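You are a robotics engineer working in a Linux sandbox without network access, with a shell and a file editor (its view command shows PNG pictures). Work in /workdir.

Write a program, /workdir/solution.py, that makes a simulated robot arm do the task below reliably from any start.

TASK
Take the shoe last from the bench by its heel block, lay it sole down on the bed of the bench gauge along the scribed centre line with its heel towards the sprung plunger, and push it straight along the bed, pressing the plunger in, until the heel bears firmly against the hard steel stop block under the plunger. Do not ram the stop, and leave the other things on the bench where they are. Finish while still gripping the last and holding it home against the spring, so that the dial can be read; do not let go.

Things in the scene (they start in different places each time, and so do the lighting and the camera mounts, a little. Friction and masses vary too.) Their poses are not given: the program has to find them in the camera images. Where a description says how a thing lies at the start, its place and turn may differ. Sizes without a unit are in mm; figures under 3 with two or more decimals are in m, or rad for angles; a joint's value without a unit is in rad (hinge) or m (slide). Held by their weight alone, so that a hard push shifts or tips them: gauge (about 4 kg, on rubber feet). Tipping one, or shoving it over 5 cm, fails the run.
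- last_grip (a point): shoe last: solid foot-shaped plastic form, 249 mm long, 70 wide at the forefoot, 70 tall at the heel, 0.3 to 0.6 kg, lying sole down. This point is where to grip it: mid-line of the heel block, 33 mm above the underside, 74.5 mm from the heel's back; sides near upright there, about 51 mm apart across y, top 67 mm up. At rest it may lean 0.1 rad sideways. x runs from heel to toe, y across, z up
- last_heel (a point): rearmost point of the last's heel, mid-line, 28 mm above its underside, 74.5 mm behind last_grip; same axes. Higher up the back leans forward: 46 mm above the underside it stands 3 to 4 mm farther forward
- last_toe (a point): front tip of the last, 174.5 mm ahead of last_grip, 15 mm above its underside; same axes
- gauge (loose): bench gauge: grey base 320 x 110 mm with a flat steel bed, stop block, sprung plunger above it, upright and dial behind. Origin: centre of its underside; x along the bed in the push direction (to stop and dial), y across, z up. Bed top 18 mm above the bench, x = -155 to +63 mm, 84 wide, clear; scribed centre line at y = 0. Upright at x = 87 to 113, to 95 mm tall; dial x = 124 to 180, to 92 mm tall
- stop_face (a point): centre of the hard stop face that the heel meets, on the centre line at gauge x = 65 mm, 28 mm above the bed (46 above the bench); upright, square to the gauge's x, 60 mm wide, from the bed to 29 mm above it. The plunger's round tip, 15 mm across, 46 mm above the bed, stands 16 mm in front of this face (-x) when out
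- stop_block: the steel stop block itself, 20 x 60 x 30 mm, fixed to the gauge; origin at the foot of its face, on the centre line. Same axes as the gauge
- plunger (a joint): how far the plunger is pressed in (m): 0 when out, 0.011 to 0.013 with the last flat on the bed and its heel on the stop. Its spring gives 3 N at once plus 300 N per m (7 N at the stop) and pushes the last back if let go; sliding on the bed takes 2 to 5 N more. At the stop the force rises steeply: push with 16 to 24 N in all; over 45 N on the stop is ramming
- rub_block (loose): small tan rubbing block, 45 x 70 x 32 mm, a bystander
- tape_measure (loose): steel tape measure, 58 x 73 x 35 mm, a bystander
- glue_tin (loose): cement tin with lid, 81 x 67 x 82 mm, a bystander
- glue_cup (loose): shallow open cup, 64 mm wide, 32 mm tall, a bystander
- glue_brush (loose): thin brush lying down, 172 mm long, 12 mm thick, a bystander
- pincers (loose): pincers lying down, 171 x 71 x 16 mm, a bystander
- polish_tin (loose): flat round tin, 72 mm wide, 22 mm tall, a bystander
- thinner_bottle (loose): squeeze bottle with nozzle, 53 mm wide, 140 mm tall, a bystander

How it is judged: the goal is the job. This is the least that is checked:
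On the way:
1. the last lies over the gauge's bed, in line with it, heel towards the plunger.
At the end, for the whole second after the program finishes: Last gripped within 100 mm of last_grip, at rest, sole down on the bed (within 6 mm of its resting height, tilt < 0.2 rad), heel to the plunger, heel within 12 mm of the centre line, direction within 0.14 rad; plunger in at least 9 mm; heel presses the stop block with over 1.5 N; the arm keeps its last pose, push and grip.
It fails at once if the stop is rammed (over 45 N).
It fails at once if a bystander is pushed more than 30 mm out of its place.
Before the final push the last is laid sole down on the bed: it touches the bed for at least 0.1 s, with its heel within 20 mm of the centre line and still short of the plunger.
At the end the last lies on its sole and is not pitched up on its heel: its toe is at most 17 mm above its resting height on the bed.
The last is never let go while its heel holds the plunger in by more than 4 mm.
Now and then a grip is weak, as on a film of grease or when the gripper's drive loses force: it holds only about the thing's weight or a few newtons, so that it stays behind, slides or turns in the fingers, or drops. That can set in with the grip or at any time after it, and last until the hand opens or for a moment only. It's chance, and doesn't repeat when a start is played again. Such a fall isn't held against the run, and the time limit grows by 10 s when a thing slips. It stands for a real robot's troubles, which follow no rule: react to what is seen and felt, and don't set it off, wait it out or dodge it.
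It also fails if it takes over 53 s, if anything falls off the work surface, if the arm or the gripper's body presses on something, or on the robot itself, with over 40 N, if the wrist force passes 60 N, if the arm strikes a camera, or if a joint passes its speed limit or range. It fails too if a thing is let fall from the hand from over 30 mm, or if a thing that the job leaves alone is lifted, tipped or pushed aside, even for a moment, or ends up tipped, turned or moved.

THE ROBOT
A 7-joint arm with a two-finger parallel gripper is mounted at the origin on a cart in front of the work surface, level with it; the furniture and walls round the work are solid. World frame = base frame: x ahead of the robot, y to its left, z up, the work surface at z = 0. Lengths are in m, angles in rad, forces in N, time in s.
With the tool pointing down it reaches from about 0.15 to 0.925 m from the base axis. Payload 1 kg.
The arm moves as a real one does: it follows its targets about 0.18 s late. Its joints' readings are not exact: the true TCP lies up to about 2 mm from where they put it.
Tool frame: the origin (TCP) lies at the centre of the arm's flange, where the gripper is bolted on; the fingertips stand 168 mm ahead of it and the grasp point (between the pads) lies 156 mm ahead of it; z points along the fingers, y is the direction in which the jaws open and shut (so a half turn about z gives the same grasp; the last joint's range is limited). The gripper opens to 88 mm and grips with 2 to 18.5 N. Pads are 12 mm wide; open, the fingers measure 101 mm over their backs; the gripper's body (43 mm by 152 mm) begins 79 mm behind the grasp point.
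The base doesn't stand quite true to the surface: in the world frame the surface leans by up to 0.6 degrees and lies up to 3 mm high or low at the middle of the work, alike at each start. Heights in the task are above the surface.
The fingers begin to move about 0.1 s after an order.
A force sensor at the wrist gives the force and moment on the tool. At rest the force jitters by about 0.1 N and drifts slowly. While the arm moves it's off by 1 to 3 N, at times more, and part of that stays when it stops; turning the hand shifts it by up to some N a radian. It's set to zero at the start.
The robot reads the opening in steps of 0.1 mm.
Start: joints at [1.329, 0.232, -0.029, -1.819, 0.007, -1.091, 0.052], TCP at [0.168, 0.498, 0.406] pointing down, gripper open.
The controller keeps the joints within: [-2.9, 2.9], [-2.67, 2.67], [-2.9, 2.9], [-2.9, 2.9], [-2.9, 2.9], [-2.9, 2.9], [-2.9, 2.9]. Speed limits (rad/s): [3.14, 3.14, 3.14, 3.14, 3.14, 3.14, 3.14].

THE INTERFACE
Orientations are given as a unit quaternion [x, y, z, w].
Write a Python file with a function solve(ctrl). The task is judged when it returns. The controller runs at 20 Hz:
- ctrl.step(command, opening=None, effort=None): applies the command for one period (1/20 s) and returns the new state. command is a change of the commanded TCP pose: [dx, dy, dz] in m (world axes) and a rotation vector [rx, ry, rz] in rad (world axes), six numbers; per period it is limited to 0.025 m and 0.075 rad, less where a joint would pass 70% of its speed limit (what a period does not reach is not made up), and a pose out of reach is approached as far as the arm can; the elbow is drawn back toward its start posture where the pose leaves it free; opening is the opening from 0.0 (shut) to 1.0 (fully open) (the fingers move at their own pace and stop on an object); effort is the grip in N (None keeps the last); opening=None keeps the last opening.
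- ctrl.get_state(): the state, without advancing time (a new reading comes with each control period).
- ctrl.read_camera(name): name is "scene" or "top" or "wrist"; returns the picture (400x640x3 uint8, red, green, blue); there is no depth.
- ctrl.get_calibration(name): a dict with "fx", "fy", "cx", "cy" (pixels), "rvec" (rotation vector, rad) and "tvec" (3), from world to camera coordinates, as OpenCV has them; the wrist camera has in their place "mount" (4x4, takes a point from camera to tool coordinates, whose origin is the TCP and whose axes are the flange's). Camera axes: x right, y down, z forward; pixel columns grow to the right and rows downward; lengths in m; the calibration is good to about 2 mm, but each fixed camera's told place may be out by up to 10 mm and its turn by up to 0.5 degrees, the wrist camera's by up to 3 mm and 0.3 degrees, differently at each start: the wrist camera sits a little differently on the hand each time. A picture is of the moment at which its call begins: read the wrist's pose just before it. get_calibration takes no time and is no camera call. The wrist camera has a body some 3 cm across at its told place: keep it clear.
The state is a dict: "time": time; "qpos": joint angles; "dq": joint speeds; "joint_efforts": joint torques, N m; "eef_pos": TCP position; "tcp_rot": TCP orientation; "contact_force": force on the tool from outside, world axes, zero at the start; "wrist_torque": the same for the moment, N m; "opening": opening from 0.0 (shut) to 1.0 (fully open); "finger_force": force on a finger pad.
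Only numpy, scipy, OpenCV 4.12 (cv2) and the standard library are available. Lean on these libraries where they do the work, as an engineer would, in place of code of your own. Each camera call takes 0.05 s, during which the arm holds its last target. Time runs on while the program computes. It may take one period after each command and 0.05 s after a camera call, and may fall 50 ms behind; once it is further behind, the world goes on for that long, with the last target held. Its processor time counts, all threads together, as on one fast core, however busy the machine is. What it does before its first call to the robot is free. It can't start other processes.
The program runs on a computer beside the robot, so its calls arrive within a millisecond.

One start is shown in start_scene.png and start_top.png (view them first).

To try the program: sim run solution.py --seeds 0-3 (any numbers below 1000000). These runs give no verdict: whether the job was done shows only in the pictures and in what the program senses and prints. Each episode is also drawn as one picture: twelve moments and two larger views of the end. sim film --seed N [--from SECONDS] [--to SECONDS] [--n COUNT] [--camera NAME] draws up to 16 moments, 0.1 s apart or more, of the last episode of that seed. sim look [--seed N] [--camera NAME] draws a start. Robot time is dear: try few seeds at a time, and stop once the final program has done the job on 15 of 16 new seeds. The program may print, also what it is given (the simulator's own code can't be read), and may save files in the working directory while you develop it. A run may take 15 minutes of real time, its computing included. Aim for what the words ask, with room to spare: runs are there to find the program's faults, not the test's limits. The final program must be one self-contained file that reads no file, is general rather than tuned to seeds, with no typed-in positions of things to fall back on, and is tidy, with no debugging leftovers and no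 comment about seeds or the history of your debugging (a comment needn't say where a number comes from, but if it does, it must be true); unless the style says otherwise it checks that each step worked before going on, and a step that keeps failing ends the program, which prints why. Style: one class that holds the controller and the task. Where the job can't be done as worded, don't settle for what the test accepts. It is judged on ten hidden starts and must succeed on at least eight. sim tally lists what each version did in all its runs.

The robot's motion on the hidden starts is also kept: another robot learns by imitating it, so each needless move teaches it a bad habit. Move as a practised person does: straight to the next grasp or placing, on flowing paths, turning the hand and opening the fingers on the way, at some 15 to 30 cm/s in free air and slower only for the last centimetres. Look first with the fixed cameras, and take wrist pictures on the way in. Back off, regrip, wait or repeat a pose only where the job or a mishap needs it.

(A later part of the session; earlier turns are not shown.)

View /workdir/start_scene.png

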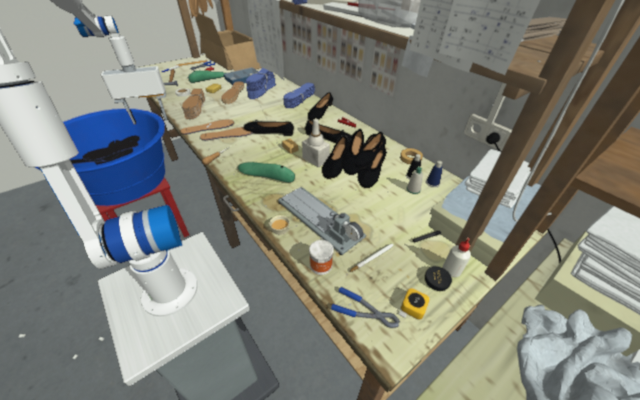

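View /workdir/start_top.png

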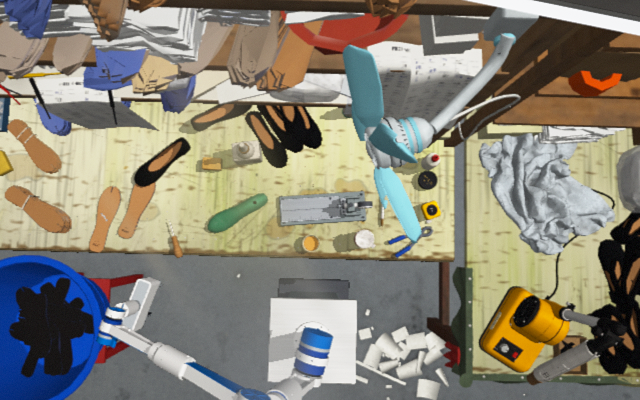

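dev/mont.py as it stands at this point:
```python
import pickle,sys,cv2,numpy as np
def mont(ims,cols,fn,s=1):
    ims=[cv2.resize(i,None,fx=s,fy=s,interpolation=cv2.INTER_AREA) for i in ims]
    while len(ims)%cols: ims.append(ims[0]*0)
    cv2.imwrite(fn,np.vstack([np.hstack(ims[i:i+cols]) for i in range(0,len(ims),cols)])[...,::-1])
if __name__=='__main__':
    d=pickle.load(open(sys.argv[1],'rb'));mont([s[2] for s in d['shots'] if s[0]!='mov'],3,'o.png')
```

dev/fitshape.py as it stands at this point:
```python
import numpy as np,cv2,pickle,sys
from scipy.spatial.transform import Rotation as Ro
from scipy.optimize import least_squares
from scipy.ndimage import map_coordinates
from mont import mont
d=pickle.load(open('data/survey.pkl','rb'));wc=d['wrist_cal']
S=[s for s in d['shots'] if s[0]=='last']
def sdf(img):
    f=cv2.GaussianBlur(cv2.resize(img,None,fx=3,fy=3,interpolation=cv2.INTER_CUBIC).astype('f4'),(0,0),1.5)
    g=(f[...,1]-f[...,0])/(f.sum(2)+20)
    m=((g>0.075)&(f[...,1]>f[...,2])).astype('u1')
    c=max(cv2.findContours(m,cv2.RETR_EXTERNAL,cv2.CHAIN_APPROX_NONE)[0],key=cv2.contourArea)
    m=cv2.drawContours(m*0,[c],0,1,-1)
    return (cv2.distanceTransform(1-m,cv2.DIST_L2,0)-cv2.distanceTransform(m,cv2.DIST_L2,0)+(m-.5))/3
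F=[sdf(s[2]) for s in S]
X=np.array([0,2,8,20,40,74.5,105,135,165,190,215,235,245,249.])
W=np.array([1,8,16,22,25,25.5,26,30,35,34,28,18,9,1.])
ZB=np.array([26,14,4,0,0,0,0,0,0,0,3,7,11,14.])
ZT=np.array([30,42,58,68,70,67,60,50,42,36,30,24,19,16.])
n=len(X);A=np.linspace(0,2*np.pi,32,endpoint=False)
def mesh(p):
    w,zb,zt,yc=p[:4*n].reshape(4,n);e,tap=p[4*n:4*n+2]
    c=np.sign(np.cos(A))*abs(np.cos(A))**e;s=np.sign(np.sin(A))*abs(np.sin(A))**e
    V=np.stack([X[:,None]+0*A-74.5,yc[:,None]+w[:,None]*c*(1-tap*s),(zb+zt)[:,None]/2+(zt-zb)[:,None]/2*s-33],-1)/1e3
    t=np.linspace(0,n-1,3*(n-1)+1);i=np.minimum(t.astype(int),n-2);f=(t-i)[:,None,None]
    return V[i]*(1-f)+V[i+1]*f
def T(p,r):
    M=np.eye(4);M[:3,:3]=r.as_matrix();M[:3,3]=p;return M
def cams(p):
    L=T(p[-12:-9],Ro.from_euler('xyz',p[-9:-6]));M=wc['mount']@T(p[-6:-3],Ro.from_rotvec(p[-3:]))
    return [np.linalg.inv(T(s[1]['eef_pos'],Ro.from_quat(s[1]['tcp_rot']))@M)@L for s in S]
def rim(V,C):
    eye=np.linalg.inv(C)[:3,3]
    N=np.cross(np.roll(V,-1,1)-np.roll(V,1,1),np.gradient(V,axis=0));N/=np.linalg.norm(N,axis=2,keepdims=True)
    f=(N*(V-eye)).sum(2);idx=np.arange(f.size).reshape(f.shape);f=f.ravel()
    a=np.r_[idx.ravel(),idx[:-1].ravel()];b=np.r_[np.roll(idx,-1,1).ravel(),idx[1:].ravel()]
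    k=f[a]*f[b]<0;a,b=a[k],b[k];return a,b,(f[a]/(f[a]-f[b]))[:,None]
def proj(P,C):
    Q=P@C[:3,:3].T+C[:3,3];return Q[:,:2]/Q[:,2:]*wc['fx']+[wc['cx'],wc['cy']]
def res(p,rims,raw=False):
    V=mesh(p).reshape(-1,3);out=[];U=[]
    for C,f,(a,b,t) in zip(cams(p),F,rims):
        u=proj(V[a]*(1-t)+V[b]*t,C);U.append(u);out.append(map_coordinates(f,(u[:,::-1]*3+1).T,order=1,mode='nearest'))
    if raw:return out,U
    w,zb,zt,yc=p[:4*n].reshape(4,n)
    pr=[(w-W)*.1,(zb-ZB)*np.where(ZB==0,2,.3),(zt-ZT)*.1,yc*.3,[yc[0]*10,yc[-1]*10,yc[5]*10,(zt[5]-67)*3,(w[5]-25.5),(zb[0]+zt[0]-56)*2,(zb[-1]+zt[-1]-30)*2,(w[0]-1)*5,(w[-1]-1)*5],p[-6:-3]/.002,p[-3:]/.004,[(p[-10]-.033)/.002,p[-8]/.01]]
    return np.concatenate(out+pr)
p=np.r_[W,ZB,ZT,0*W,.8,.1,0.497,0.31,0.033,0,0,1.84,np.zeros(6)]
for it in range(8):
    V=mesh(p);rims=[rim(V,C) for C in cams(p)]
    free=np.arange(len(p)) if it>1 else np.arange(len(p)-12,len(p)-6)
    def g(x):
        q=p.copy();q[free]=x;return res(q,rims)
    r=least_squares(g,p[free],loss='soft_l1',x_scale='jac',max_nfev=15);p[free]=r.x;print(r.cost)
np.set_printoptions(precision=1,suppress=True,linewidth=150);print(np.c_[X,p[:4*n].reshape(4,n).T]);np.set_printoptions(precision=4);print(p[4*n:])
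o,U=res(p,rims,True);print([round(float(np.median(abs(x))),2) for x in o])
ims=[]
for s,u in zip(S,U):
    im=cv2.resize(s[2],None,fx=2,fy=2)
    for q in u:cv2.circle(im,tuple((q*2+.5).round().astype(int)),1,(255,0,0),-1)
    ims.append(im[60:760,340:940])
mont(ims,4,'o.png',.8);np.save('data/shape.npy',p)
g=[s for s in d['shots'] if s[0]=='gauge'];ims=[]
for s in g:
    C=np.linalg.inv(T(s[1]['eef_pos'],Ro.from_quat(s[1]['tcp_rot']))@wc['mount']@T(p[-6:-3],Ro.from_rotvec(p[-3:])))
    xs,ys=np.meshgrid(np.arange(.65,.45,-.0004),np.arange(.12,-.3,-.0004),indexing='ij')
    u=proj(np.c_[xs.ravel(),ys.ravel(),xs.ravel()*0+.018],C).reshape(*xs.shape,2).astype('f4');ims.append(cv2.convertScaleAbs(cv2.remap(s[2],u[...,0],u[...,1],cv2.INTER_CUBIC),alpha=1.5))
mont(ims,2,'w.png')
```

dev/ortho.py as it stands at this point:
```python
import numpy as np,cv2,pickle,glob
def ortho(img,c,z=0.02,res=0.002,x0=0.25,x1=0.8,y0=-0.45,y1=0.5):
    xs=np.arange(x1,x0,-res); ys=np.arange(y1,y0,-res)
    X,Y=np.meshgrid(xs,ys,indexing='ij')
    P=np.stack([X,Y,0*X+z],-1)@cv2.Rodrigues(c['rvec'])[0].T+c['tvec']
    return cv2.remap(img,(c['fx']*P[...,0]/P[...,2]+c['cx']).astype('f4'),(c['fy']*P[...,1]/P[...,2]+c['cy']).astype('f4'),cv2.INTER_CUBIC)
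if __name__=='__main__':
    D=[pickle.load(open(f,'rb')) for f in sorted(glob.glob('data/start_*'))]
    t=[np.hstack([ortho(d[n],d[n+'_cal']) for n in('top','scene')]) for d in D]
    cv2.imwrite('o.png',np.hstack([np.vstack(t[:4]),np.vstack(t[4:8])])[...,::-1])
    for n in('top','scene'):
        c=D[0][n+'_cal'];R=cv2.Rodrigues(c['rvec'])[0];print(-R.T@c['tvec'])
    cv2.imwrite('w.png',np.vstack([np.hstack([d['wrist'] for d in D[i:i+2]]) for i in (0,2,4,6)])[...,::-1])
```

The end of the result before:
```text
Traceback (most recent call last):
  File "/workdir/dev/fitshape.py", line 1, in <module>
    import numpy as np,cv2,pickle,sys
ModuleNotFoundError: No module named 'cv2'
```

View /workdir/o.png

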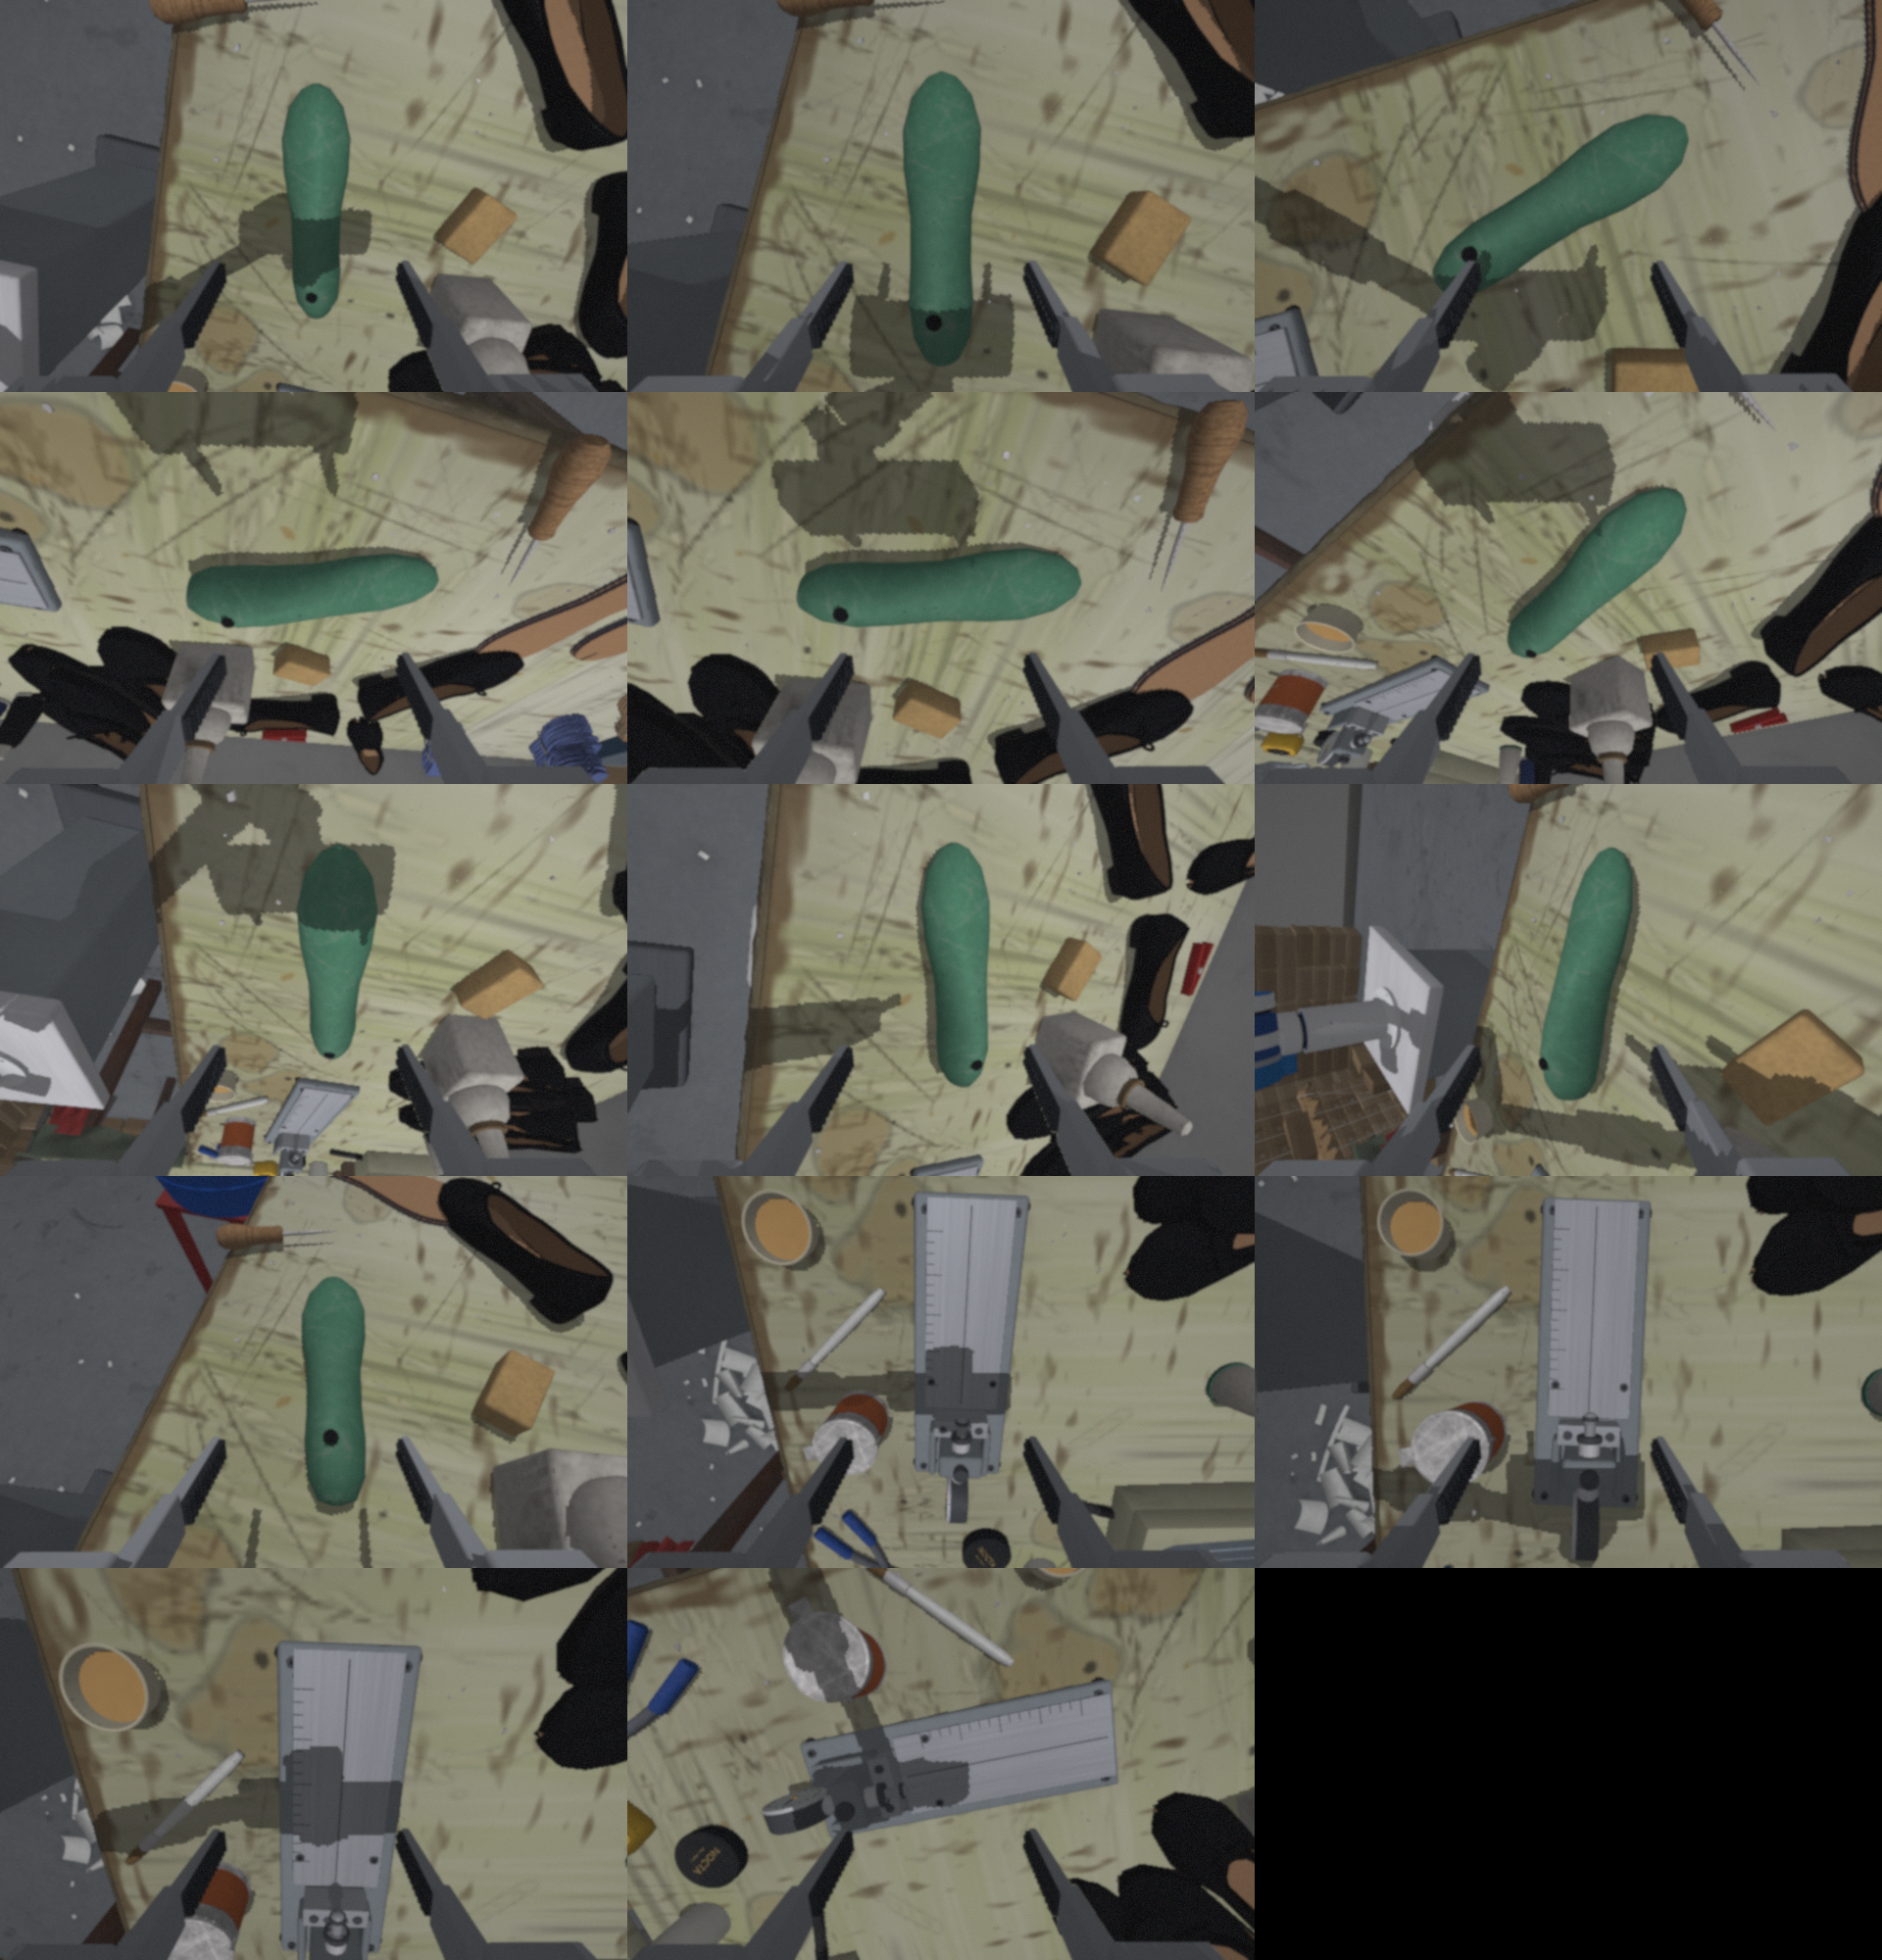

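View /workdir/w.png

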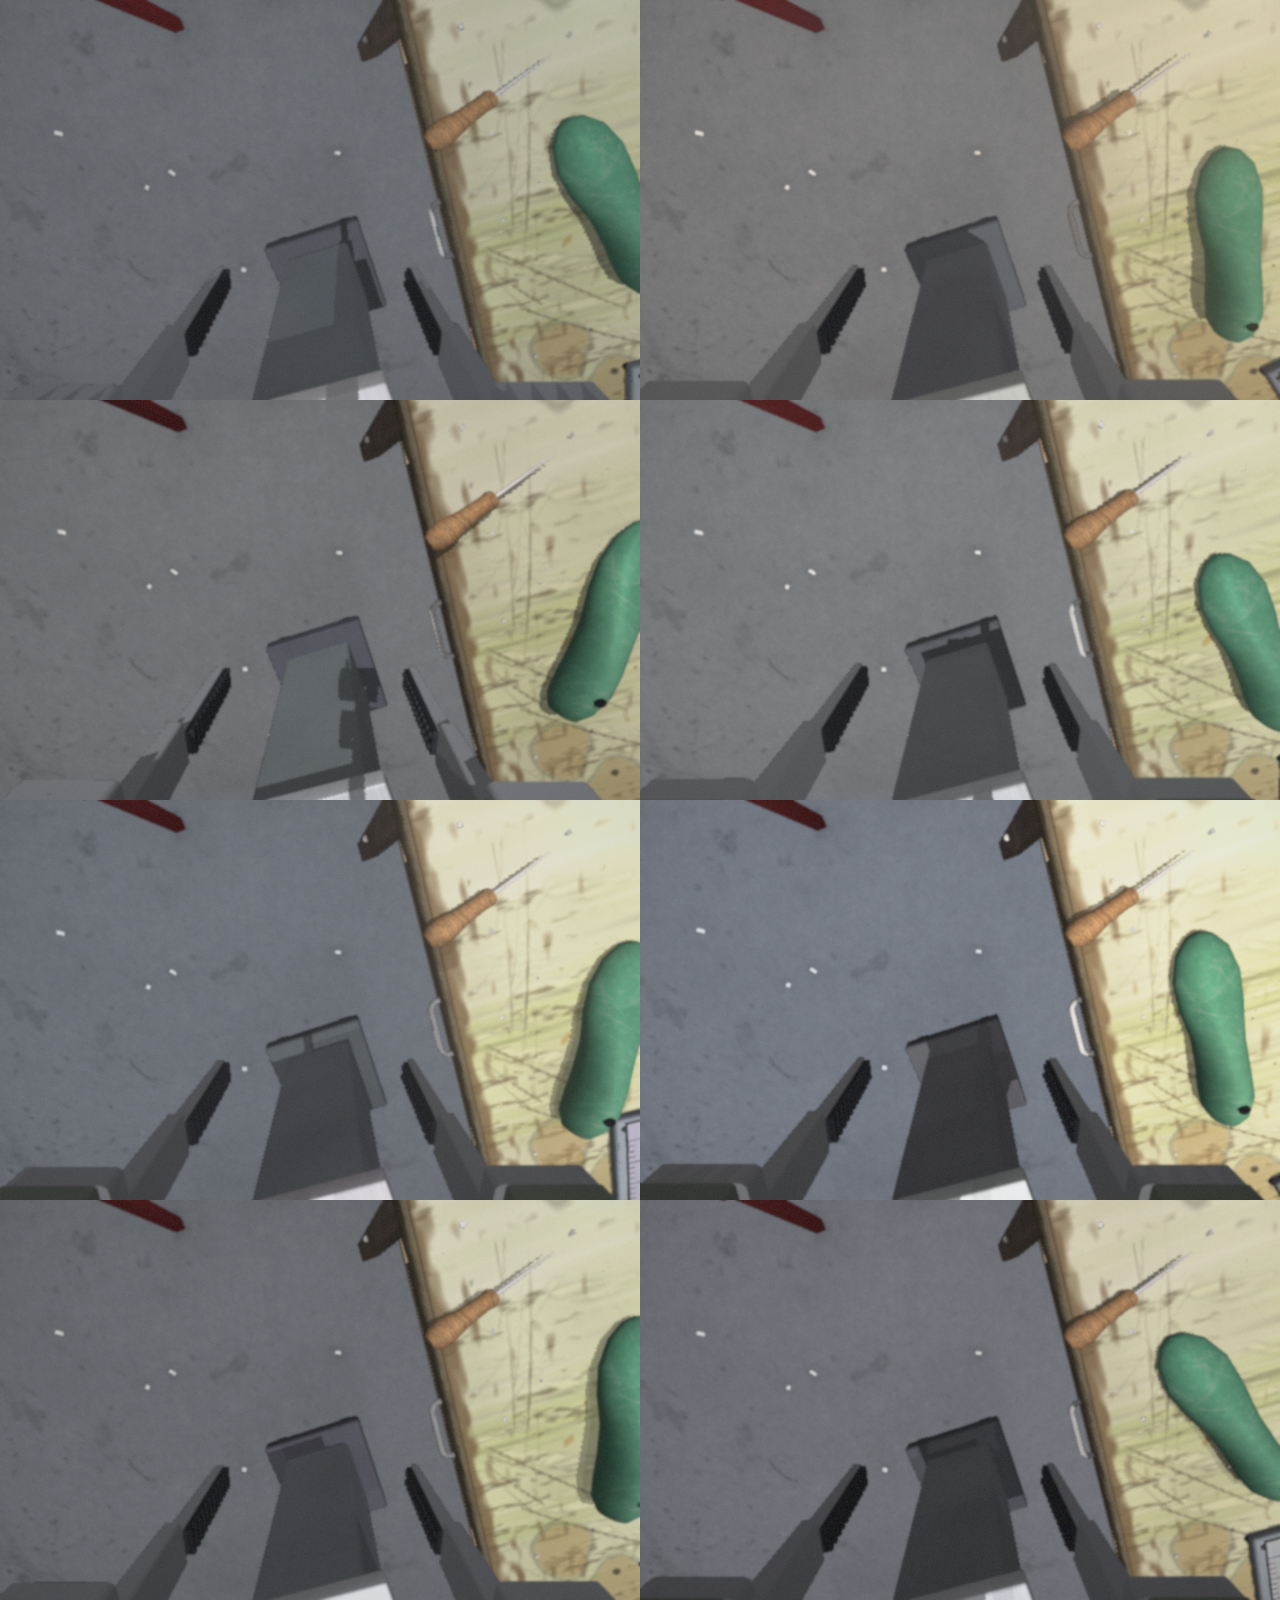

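```bash
cd /workdir; python3 dev/fitshape.py
```

```text
1052.711365175569
1112.438681172187
178.4883178229975
182.20620230809521
178.32118749525404
178.68292552790436
178.82135060892594
178.76338471990675
[[  0.    1.   25.1  30.9  -0. ]
 [  2.   11.9  15.5  42.9  -0.2]
 [  8.   17.3   3.3  48.6  -0. ]
 [ 20.   22.8  -0.2  56.   -0.1]
 [ 40.   25.4  -0.1  62.6  -0.1]
 [ 74.5  24.8  -0.2  67.1  -0. ]
 [105.   24.4   0.   62.3  -0. ]
 [135.   27.5   0.4  55.    0.1]
 [165.   32.6   0.6  46.3  -0. ]
 [190.   33.7   0.4  41.8  -0. ]
 [215.   30.4   4.3  34.4   0. ]
 [235.   21.4   5.4  28.5  -0. ]
 [245.   11.8   6.5  24.8   0. ]
 [249.    1.   11.3  18.4   0. ]]
[ 1.0239  0.096   0.4896  0.3019  0.0372 -0.1143  0.0223  1.8404 -0.001  -0.0011 -0.0014  0.0011  0.0007  0.0051]
[0.21, 0.25, 0.27, 0.32, 0.26, 0.24, 0.27, 0.23, 0.21, 0.23]
```

View /workdir/o.png

View /workdir/w.png

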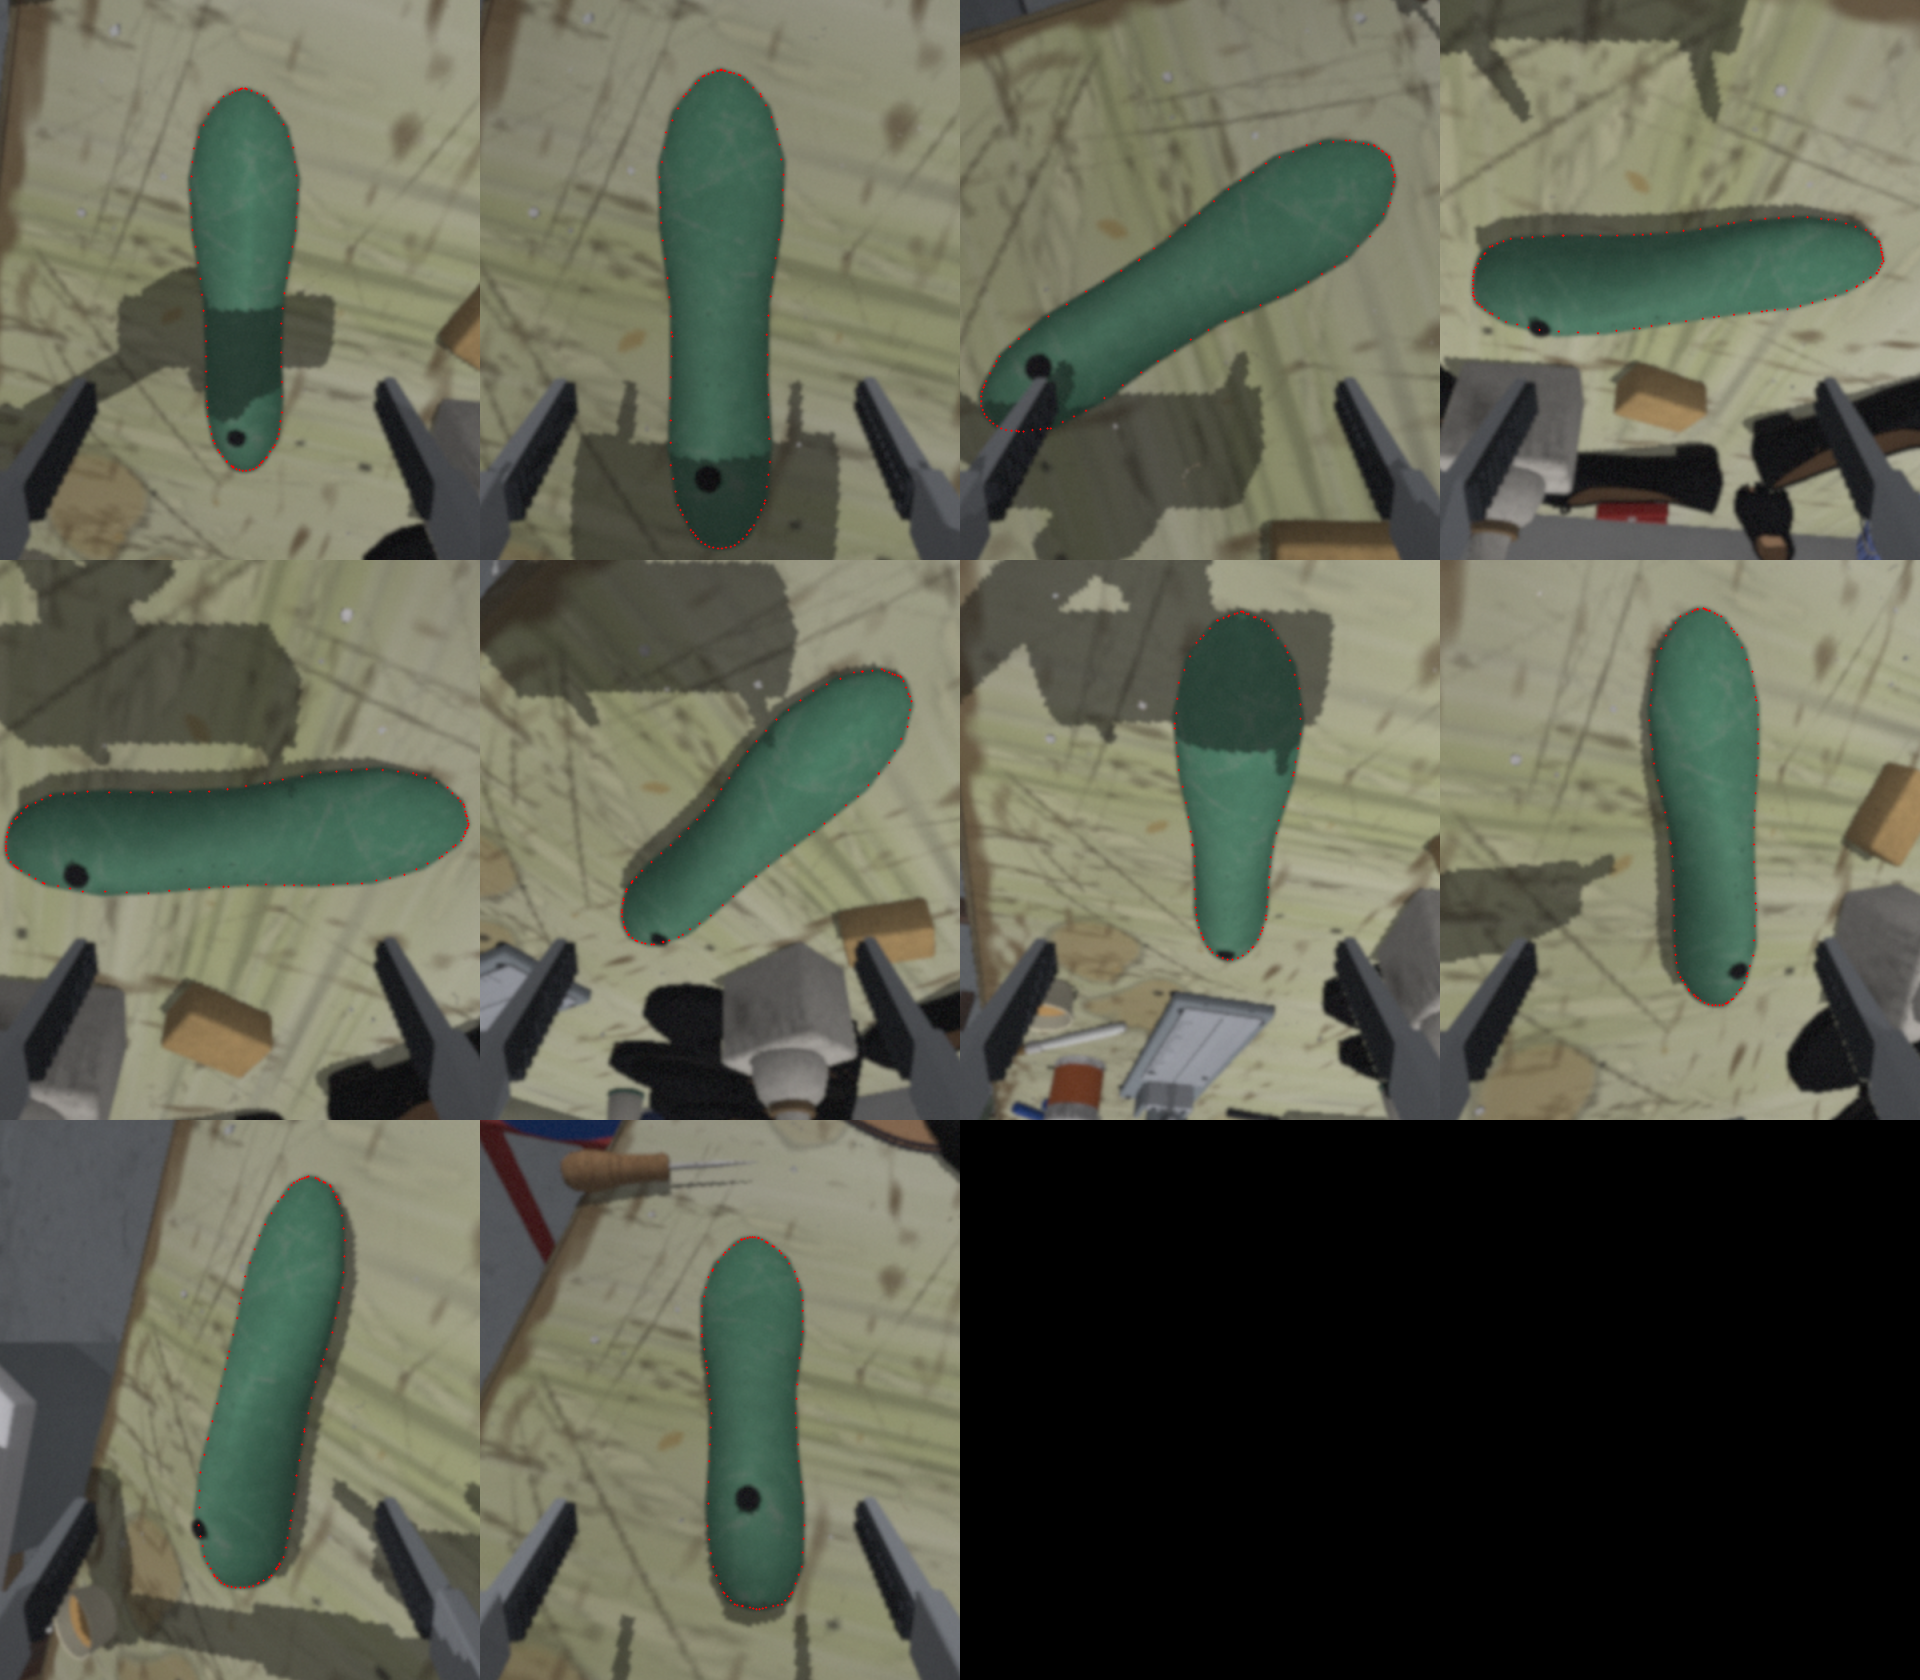

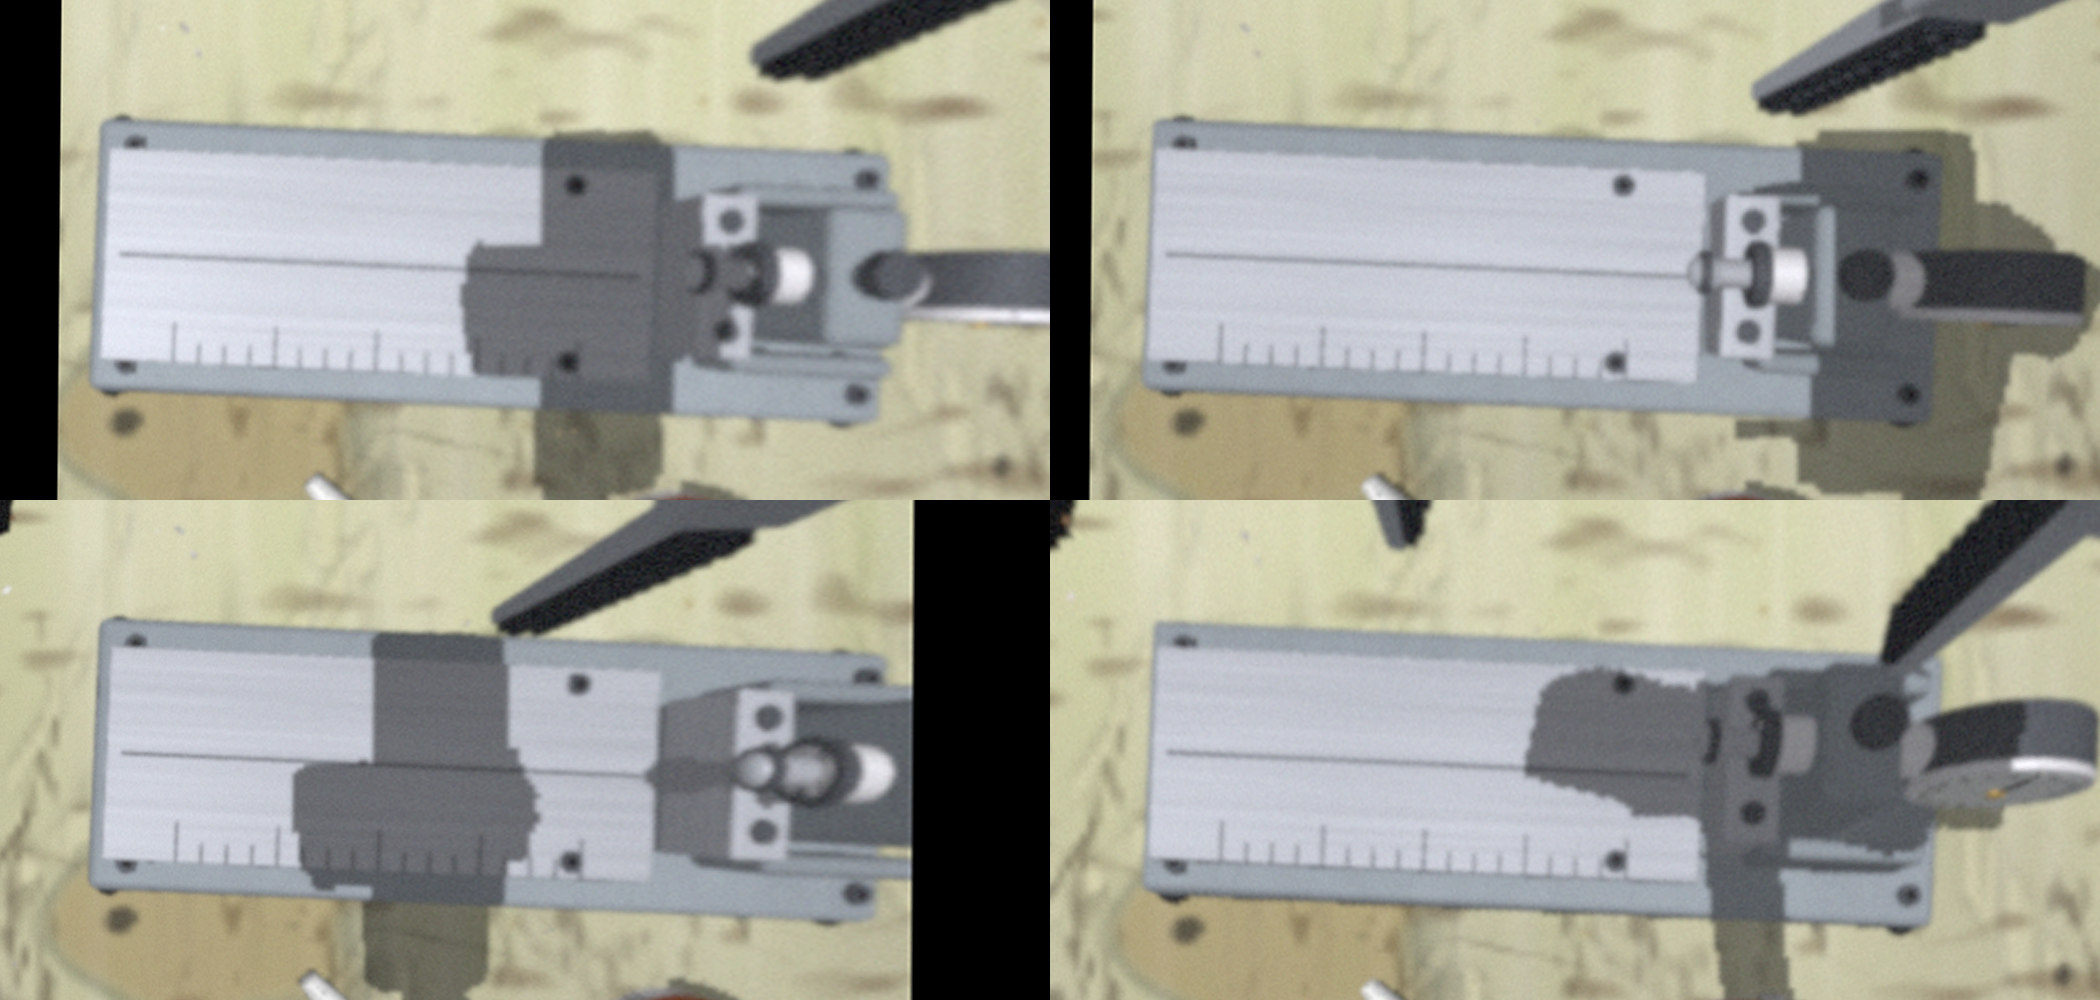

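```bash
cd /workdir; cat > dev/chk.py <<'E'
import numpy as np,cv2,pickle,glob
from ortho import ortho
from mont import mont
src=open('dev/fitshape.py').read().split('p=np.r_[W')[0];exec(src)
p=np.load('data/shape.npy')
obs=[]
for i,(s,C) in enumerate(zip(S,cams(p))):
    if i not in(0,1,4,9):continue
    u=proj(np.array([[-.025,0,.032]]),C)[0].astype(int);w=s[2][u[1]-14:u[1]+15,u[0]-14:u[0]+15,1];v,x=np.nonzero(w<40);obs.append((C,np.array([x.mean(),v.mean()])+u-14));print(len(v))
r=least_squares(lambda P:np.concatenate([proj(P[None],C)[0]-u for C,u in obs]),[-.02,0,.03]);print(r.x,r.fun)
L=d['log'];np.set_printoptions(precision=4,suppress=True,linewidth=160)
for c,s in L[:45]:print(round(s['time'],2),c,s['eef_pos']-c,s['contact_force'].round(1),s['wrist_torque'].round(2))
D=[pickle.load(open(f,'rb')) for f in sorted(glob.glob('data/start_*'))]
ims=[]
for e in D[:6]:
  for n in('top','scene'):
    f=ortho(e[n],e[n+'_cal']).astype('f4');sm=f.sum(2)+20;b=(f[...,2]-(f[...,0]+f[...,1])/2)/sm;g=(f[...,1]-f[...,0])/sm
    print(n,np.median(b).round(3),np.median(g).round(3),np.percentile(g[:,:150],97).round(3))
    ims.append(np.dstack([np.clip(b*1200+200,0,255)]*3).astype('u1'))
mont(ims,4,'o.png')
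E
python3 dev/chk.py
```

```text
63
195
136
153
[-0.0299395   0.00020479  0.03434589] [ 0.10551335 -0.29280937 -0.15162443  0.45868179  0.10642837 -0.12596382
  0.16039663 -0.19081619]
0.15 [0.1684 0.4969 0.4055] [-0.001   0.0004  0.0001] [ 0.  0. -0.] [-0.   -0.01 -0.  ]
0.2 [0.1715 0.4956 0.4051] [-0.004   0.0016  0.0005] [-0.2  0.1 -0.1] [ 0.01  0.   -0.  ]
0.25 [0.1765 0.4936 0.4044] [-0.0088  0.0036  0.0012] [-0.2  0.1 -0.1] [-0.    0.02  0.01]
0.3 [0.1835 0.4907 0.4034] [-0.0144  0.0061  0.0022] [-0.6 -0.   0.2] [-0.    0.03 -0.01]
0.35 [0.1923 0.4872 0.4022] [-0.0205  0.0088  0.0034] [-0.6  1.1  0.5] [ 0.01  0.04 -0.  ]
0.4 [0.2028 0.4829 0.4008] [-0.0264  0.0114  0.0047] [-1.1  0.2  0.5] [0.01 0.03 0.  ]
0.5 [0.2149 0.478  0.3991] [-0.0253  0.0108  0.0054] [-0.2  0.   0.3] [-0.01 -0.01 -0.01]
0.55 [0.2284 0.4725 0.3973] [-0.0323  0.0136  0.0065] [-0.7  0.5 -0.8] [0.01 0.03 0.  ]
0.6 [0.2432 0.4665 0.3953] [-0.0392  0.0165  0.0074] [-1.5  0.1  0. ] [ 0.01  0.05 -0.01]
0.65 [0.2589 0.4601 0.3931] [-0.045   0.0191  0.0082] [-1.2  1.3  0.1] [0.01 0.04 0.01]
0.7 [0.2755 0.4533 0.3909] [-0.0498  0.0211  0.0088] [-1.7  0.2  0.1] [0.02 0.03 0.  ]
0.75 [0.2926 0.4464 0.3885] [-0.0535  0.0224  0.0089] [-2.5 -0.6  0.6] [ 0.01  0.04 -0.  ]
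0.85 [0.3101 0.4393 0.3861] [-0.0425  0.0175  0.0068] [-0.1 -1.1  0. ] [-0.01 -0.02 -0.  ]
0.9 [0.3278 0.4321 0.3837] [-0.0481  0.0196  0.0074] [-1.6 -0.4 -0.3] [0.01 0.03 0.  ]
0.95 [0.3453 0.425  0.3813] [-0.053   0.0218  0.0082] [-1.9 -0.5 -0.7] [ 0.02  0.05 -0.  ]
1.0 [0.3624 0.418  0.379 ] [-0.0559  0.0232  0.0087] [-1.2  0.4 -0.7] [-0.    0.05  0.02]
1.05 [0.379  0.4113 0.3767] [-0.057   0.0239  0.0089] [-1.3  0.4  0.3] [ 0.01  0.05 -0.01]
1.1 [0.3947 0.4049 0.3746] [-0.0564  0.0238  0.0089] [-1.2  0.1 -0.4] [ 0.01  0.05 -0.01]
1.2 [0.4094 0.3989 0.3725] [-0.0402  0.0171  0.0066] [-0.1  0.6 -0.5] [-0.01  0.    0.  ]
1.25 [0.4229 0.3934 0.3707] [-0.0416  0.0173  0.0067] [-1.9  0.1  0. ] [-0.01  0.05  0.01]
1.3 [0.435  0.3885 0.369 ] [-0.0416  0.0168  0.0068] [-2.8 -0.1 -0.3] [0.01 0.05 0.  ]
1.35 [0.4456 0.3842 0.3676] [-0.0399  0.0158  0.0068] [-2.2  0.8 -1.3] [-0.    0.06 -0.  ]
1.4 [0.4544 0.3806 0.3664] [-0.0366  0.0144  0.0064] [-1.7  1.2 -0.5] [ 0.01  0.06 -0.  ]
1.45 [0.4614 0.3778 0.3654] [-0.0322  0.0126  0.0058] [-1.7 -0.9 -0.2] [0.   0.04 0.01]
1.55 [0.4664 0.3757 0.3648] [-0.0185  0.0067  0.0037] [-1.7  0.3  0. ] [-0.02  0.04  0.01]
1.6 [0.4695 0.3745 0.3643] [-0.0153  0.0052  0.0032] [-1.7  0.5  0. ] [0.   0.05 0.  ]
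1.65 [0.4705 0.374  0.3642] [-0.0112  0.0034  0.0026] [-1.6  0.3  0.3] [-0.    0.05  0.  ]
1.7 [0.4705 0.374  0.3642] [-0.0072  0.0017  0.0021] [-2.  -0.3 -0.1] [-0.02  0.06  0.  ]
1.75 [0.4705 0.374  0.3642] [-0.0043  0.0006  0.0016] [-1.8  0.2 -0.4] [-0.01  0.05 -0.  ]
1.8 [0.4705 0.374  0.3642] [-0.0025  0.0002  0.0013] [-2.1 -0.1 -0.2] [-0.02  0.06 -0.  ]
1.85 [0.4705 0.374  0.3642] [-0.0016  0.0001  0.0011] [-1.8 -0.2 -0.2] [-0.01  0.05 -0.  ]
1.9 [0.4705 0.374  0.3642] [-0.0011  0.0001  0.0009] [-1.9 -0.1 -0.2] [-0.01  0.06 -0.  ]
1.95 [0.4705 0.374  0.3642] [-0.0008  0.0003  0.0008] [-1.8 -0.  -0.2] [ 0.01  0.07 -0.  ]
2.0 [0.4705 0.374  0.3642] [-0.0006  0.0004  0.0007] [-2.  -0.1 -0.1] [-0.01  0.06  0.01]
2.05 [0.4705 0.374  0.3642] [-0.0005  0.0004  0.0006] [-1.9 -0.  -0.3] [-0.01  0.07  0.  ]
2.1 [0.4705 0.374  0.3642] [-0.0004  0.0004  0.0006] [-2.1 -0.  -0.2] [-0.    0.06 -0.  ]
2.2 [0.4712 0.3715 0.3625] [-0.0009  0.003   0.0022] [-2.2  0.  -0.3] [-0.    0.07  0.  ]
2.25 [0.4732 0.3643 0.3574] [-0.0026  0.01    0.0072] [-2.3 -0.  -0.1] [-0.    0.09 -0.  ]
2.3 [0.4763 0.353  0.3495] [-0.0048  0.0205  0.0142] [-2.3  0.8  0.7] [ 0.03  0.08 -0.01]
2.35 [0.4802 0.3387 0.3396] [-0.0075  0.0315  0.021 ] [-2.1  0.4  0. ] [0.03 0.07 0.01]
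2.4 [0.4845 0.3229 0.3287] [-0.0099  0.0409  0.0267] [-2.2  0.3 -0.1] [0.03 0.08 0.  ]
2.45 [0.4888 0.3071 0.3177] [-0.0116  0.0471  0.0306] [-2.4  1.   0.2] [ 0.01  0.08 -0.  ]
2.5 [0.4927 0.2929 0.3078] [-0.0121  0.0492  0.0319] [-2.6  0.1  0.1] [-0.02  0.06  0.01]
2.55 [0.4958 0.2816 0.2999] [-0.0114  0.0468  0.0305] [-2.2  0.   0.3] [-0.06  0.06  0.02]
2.6 [0.4978 0.2743 0.2949] [-0.0096  0.0398  0.0267] [-2.5 -1.   0.3] [-0.07  0.05  0.02]
top -0.093 -0.002 0.23
scene -0.069 0.004 0.13
top -0.117 -0.013 0.229
scene -0.09 -0.005 0.166
top -0.1 -0.006 0.23
scene -0.074 0.0 0.168
top -0.087 -0.004 0.225
scene -0.072 0.004 0.175
top -0.083 0.0 0.239
scene -0.075 -0.002 0.134
top -0.1 -0.006 0.23
scene -0.075 -0.003 0.172
```

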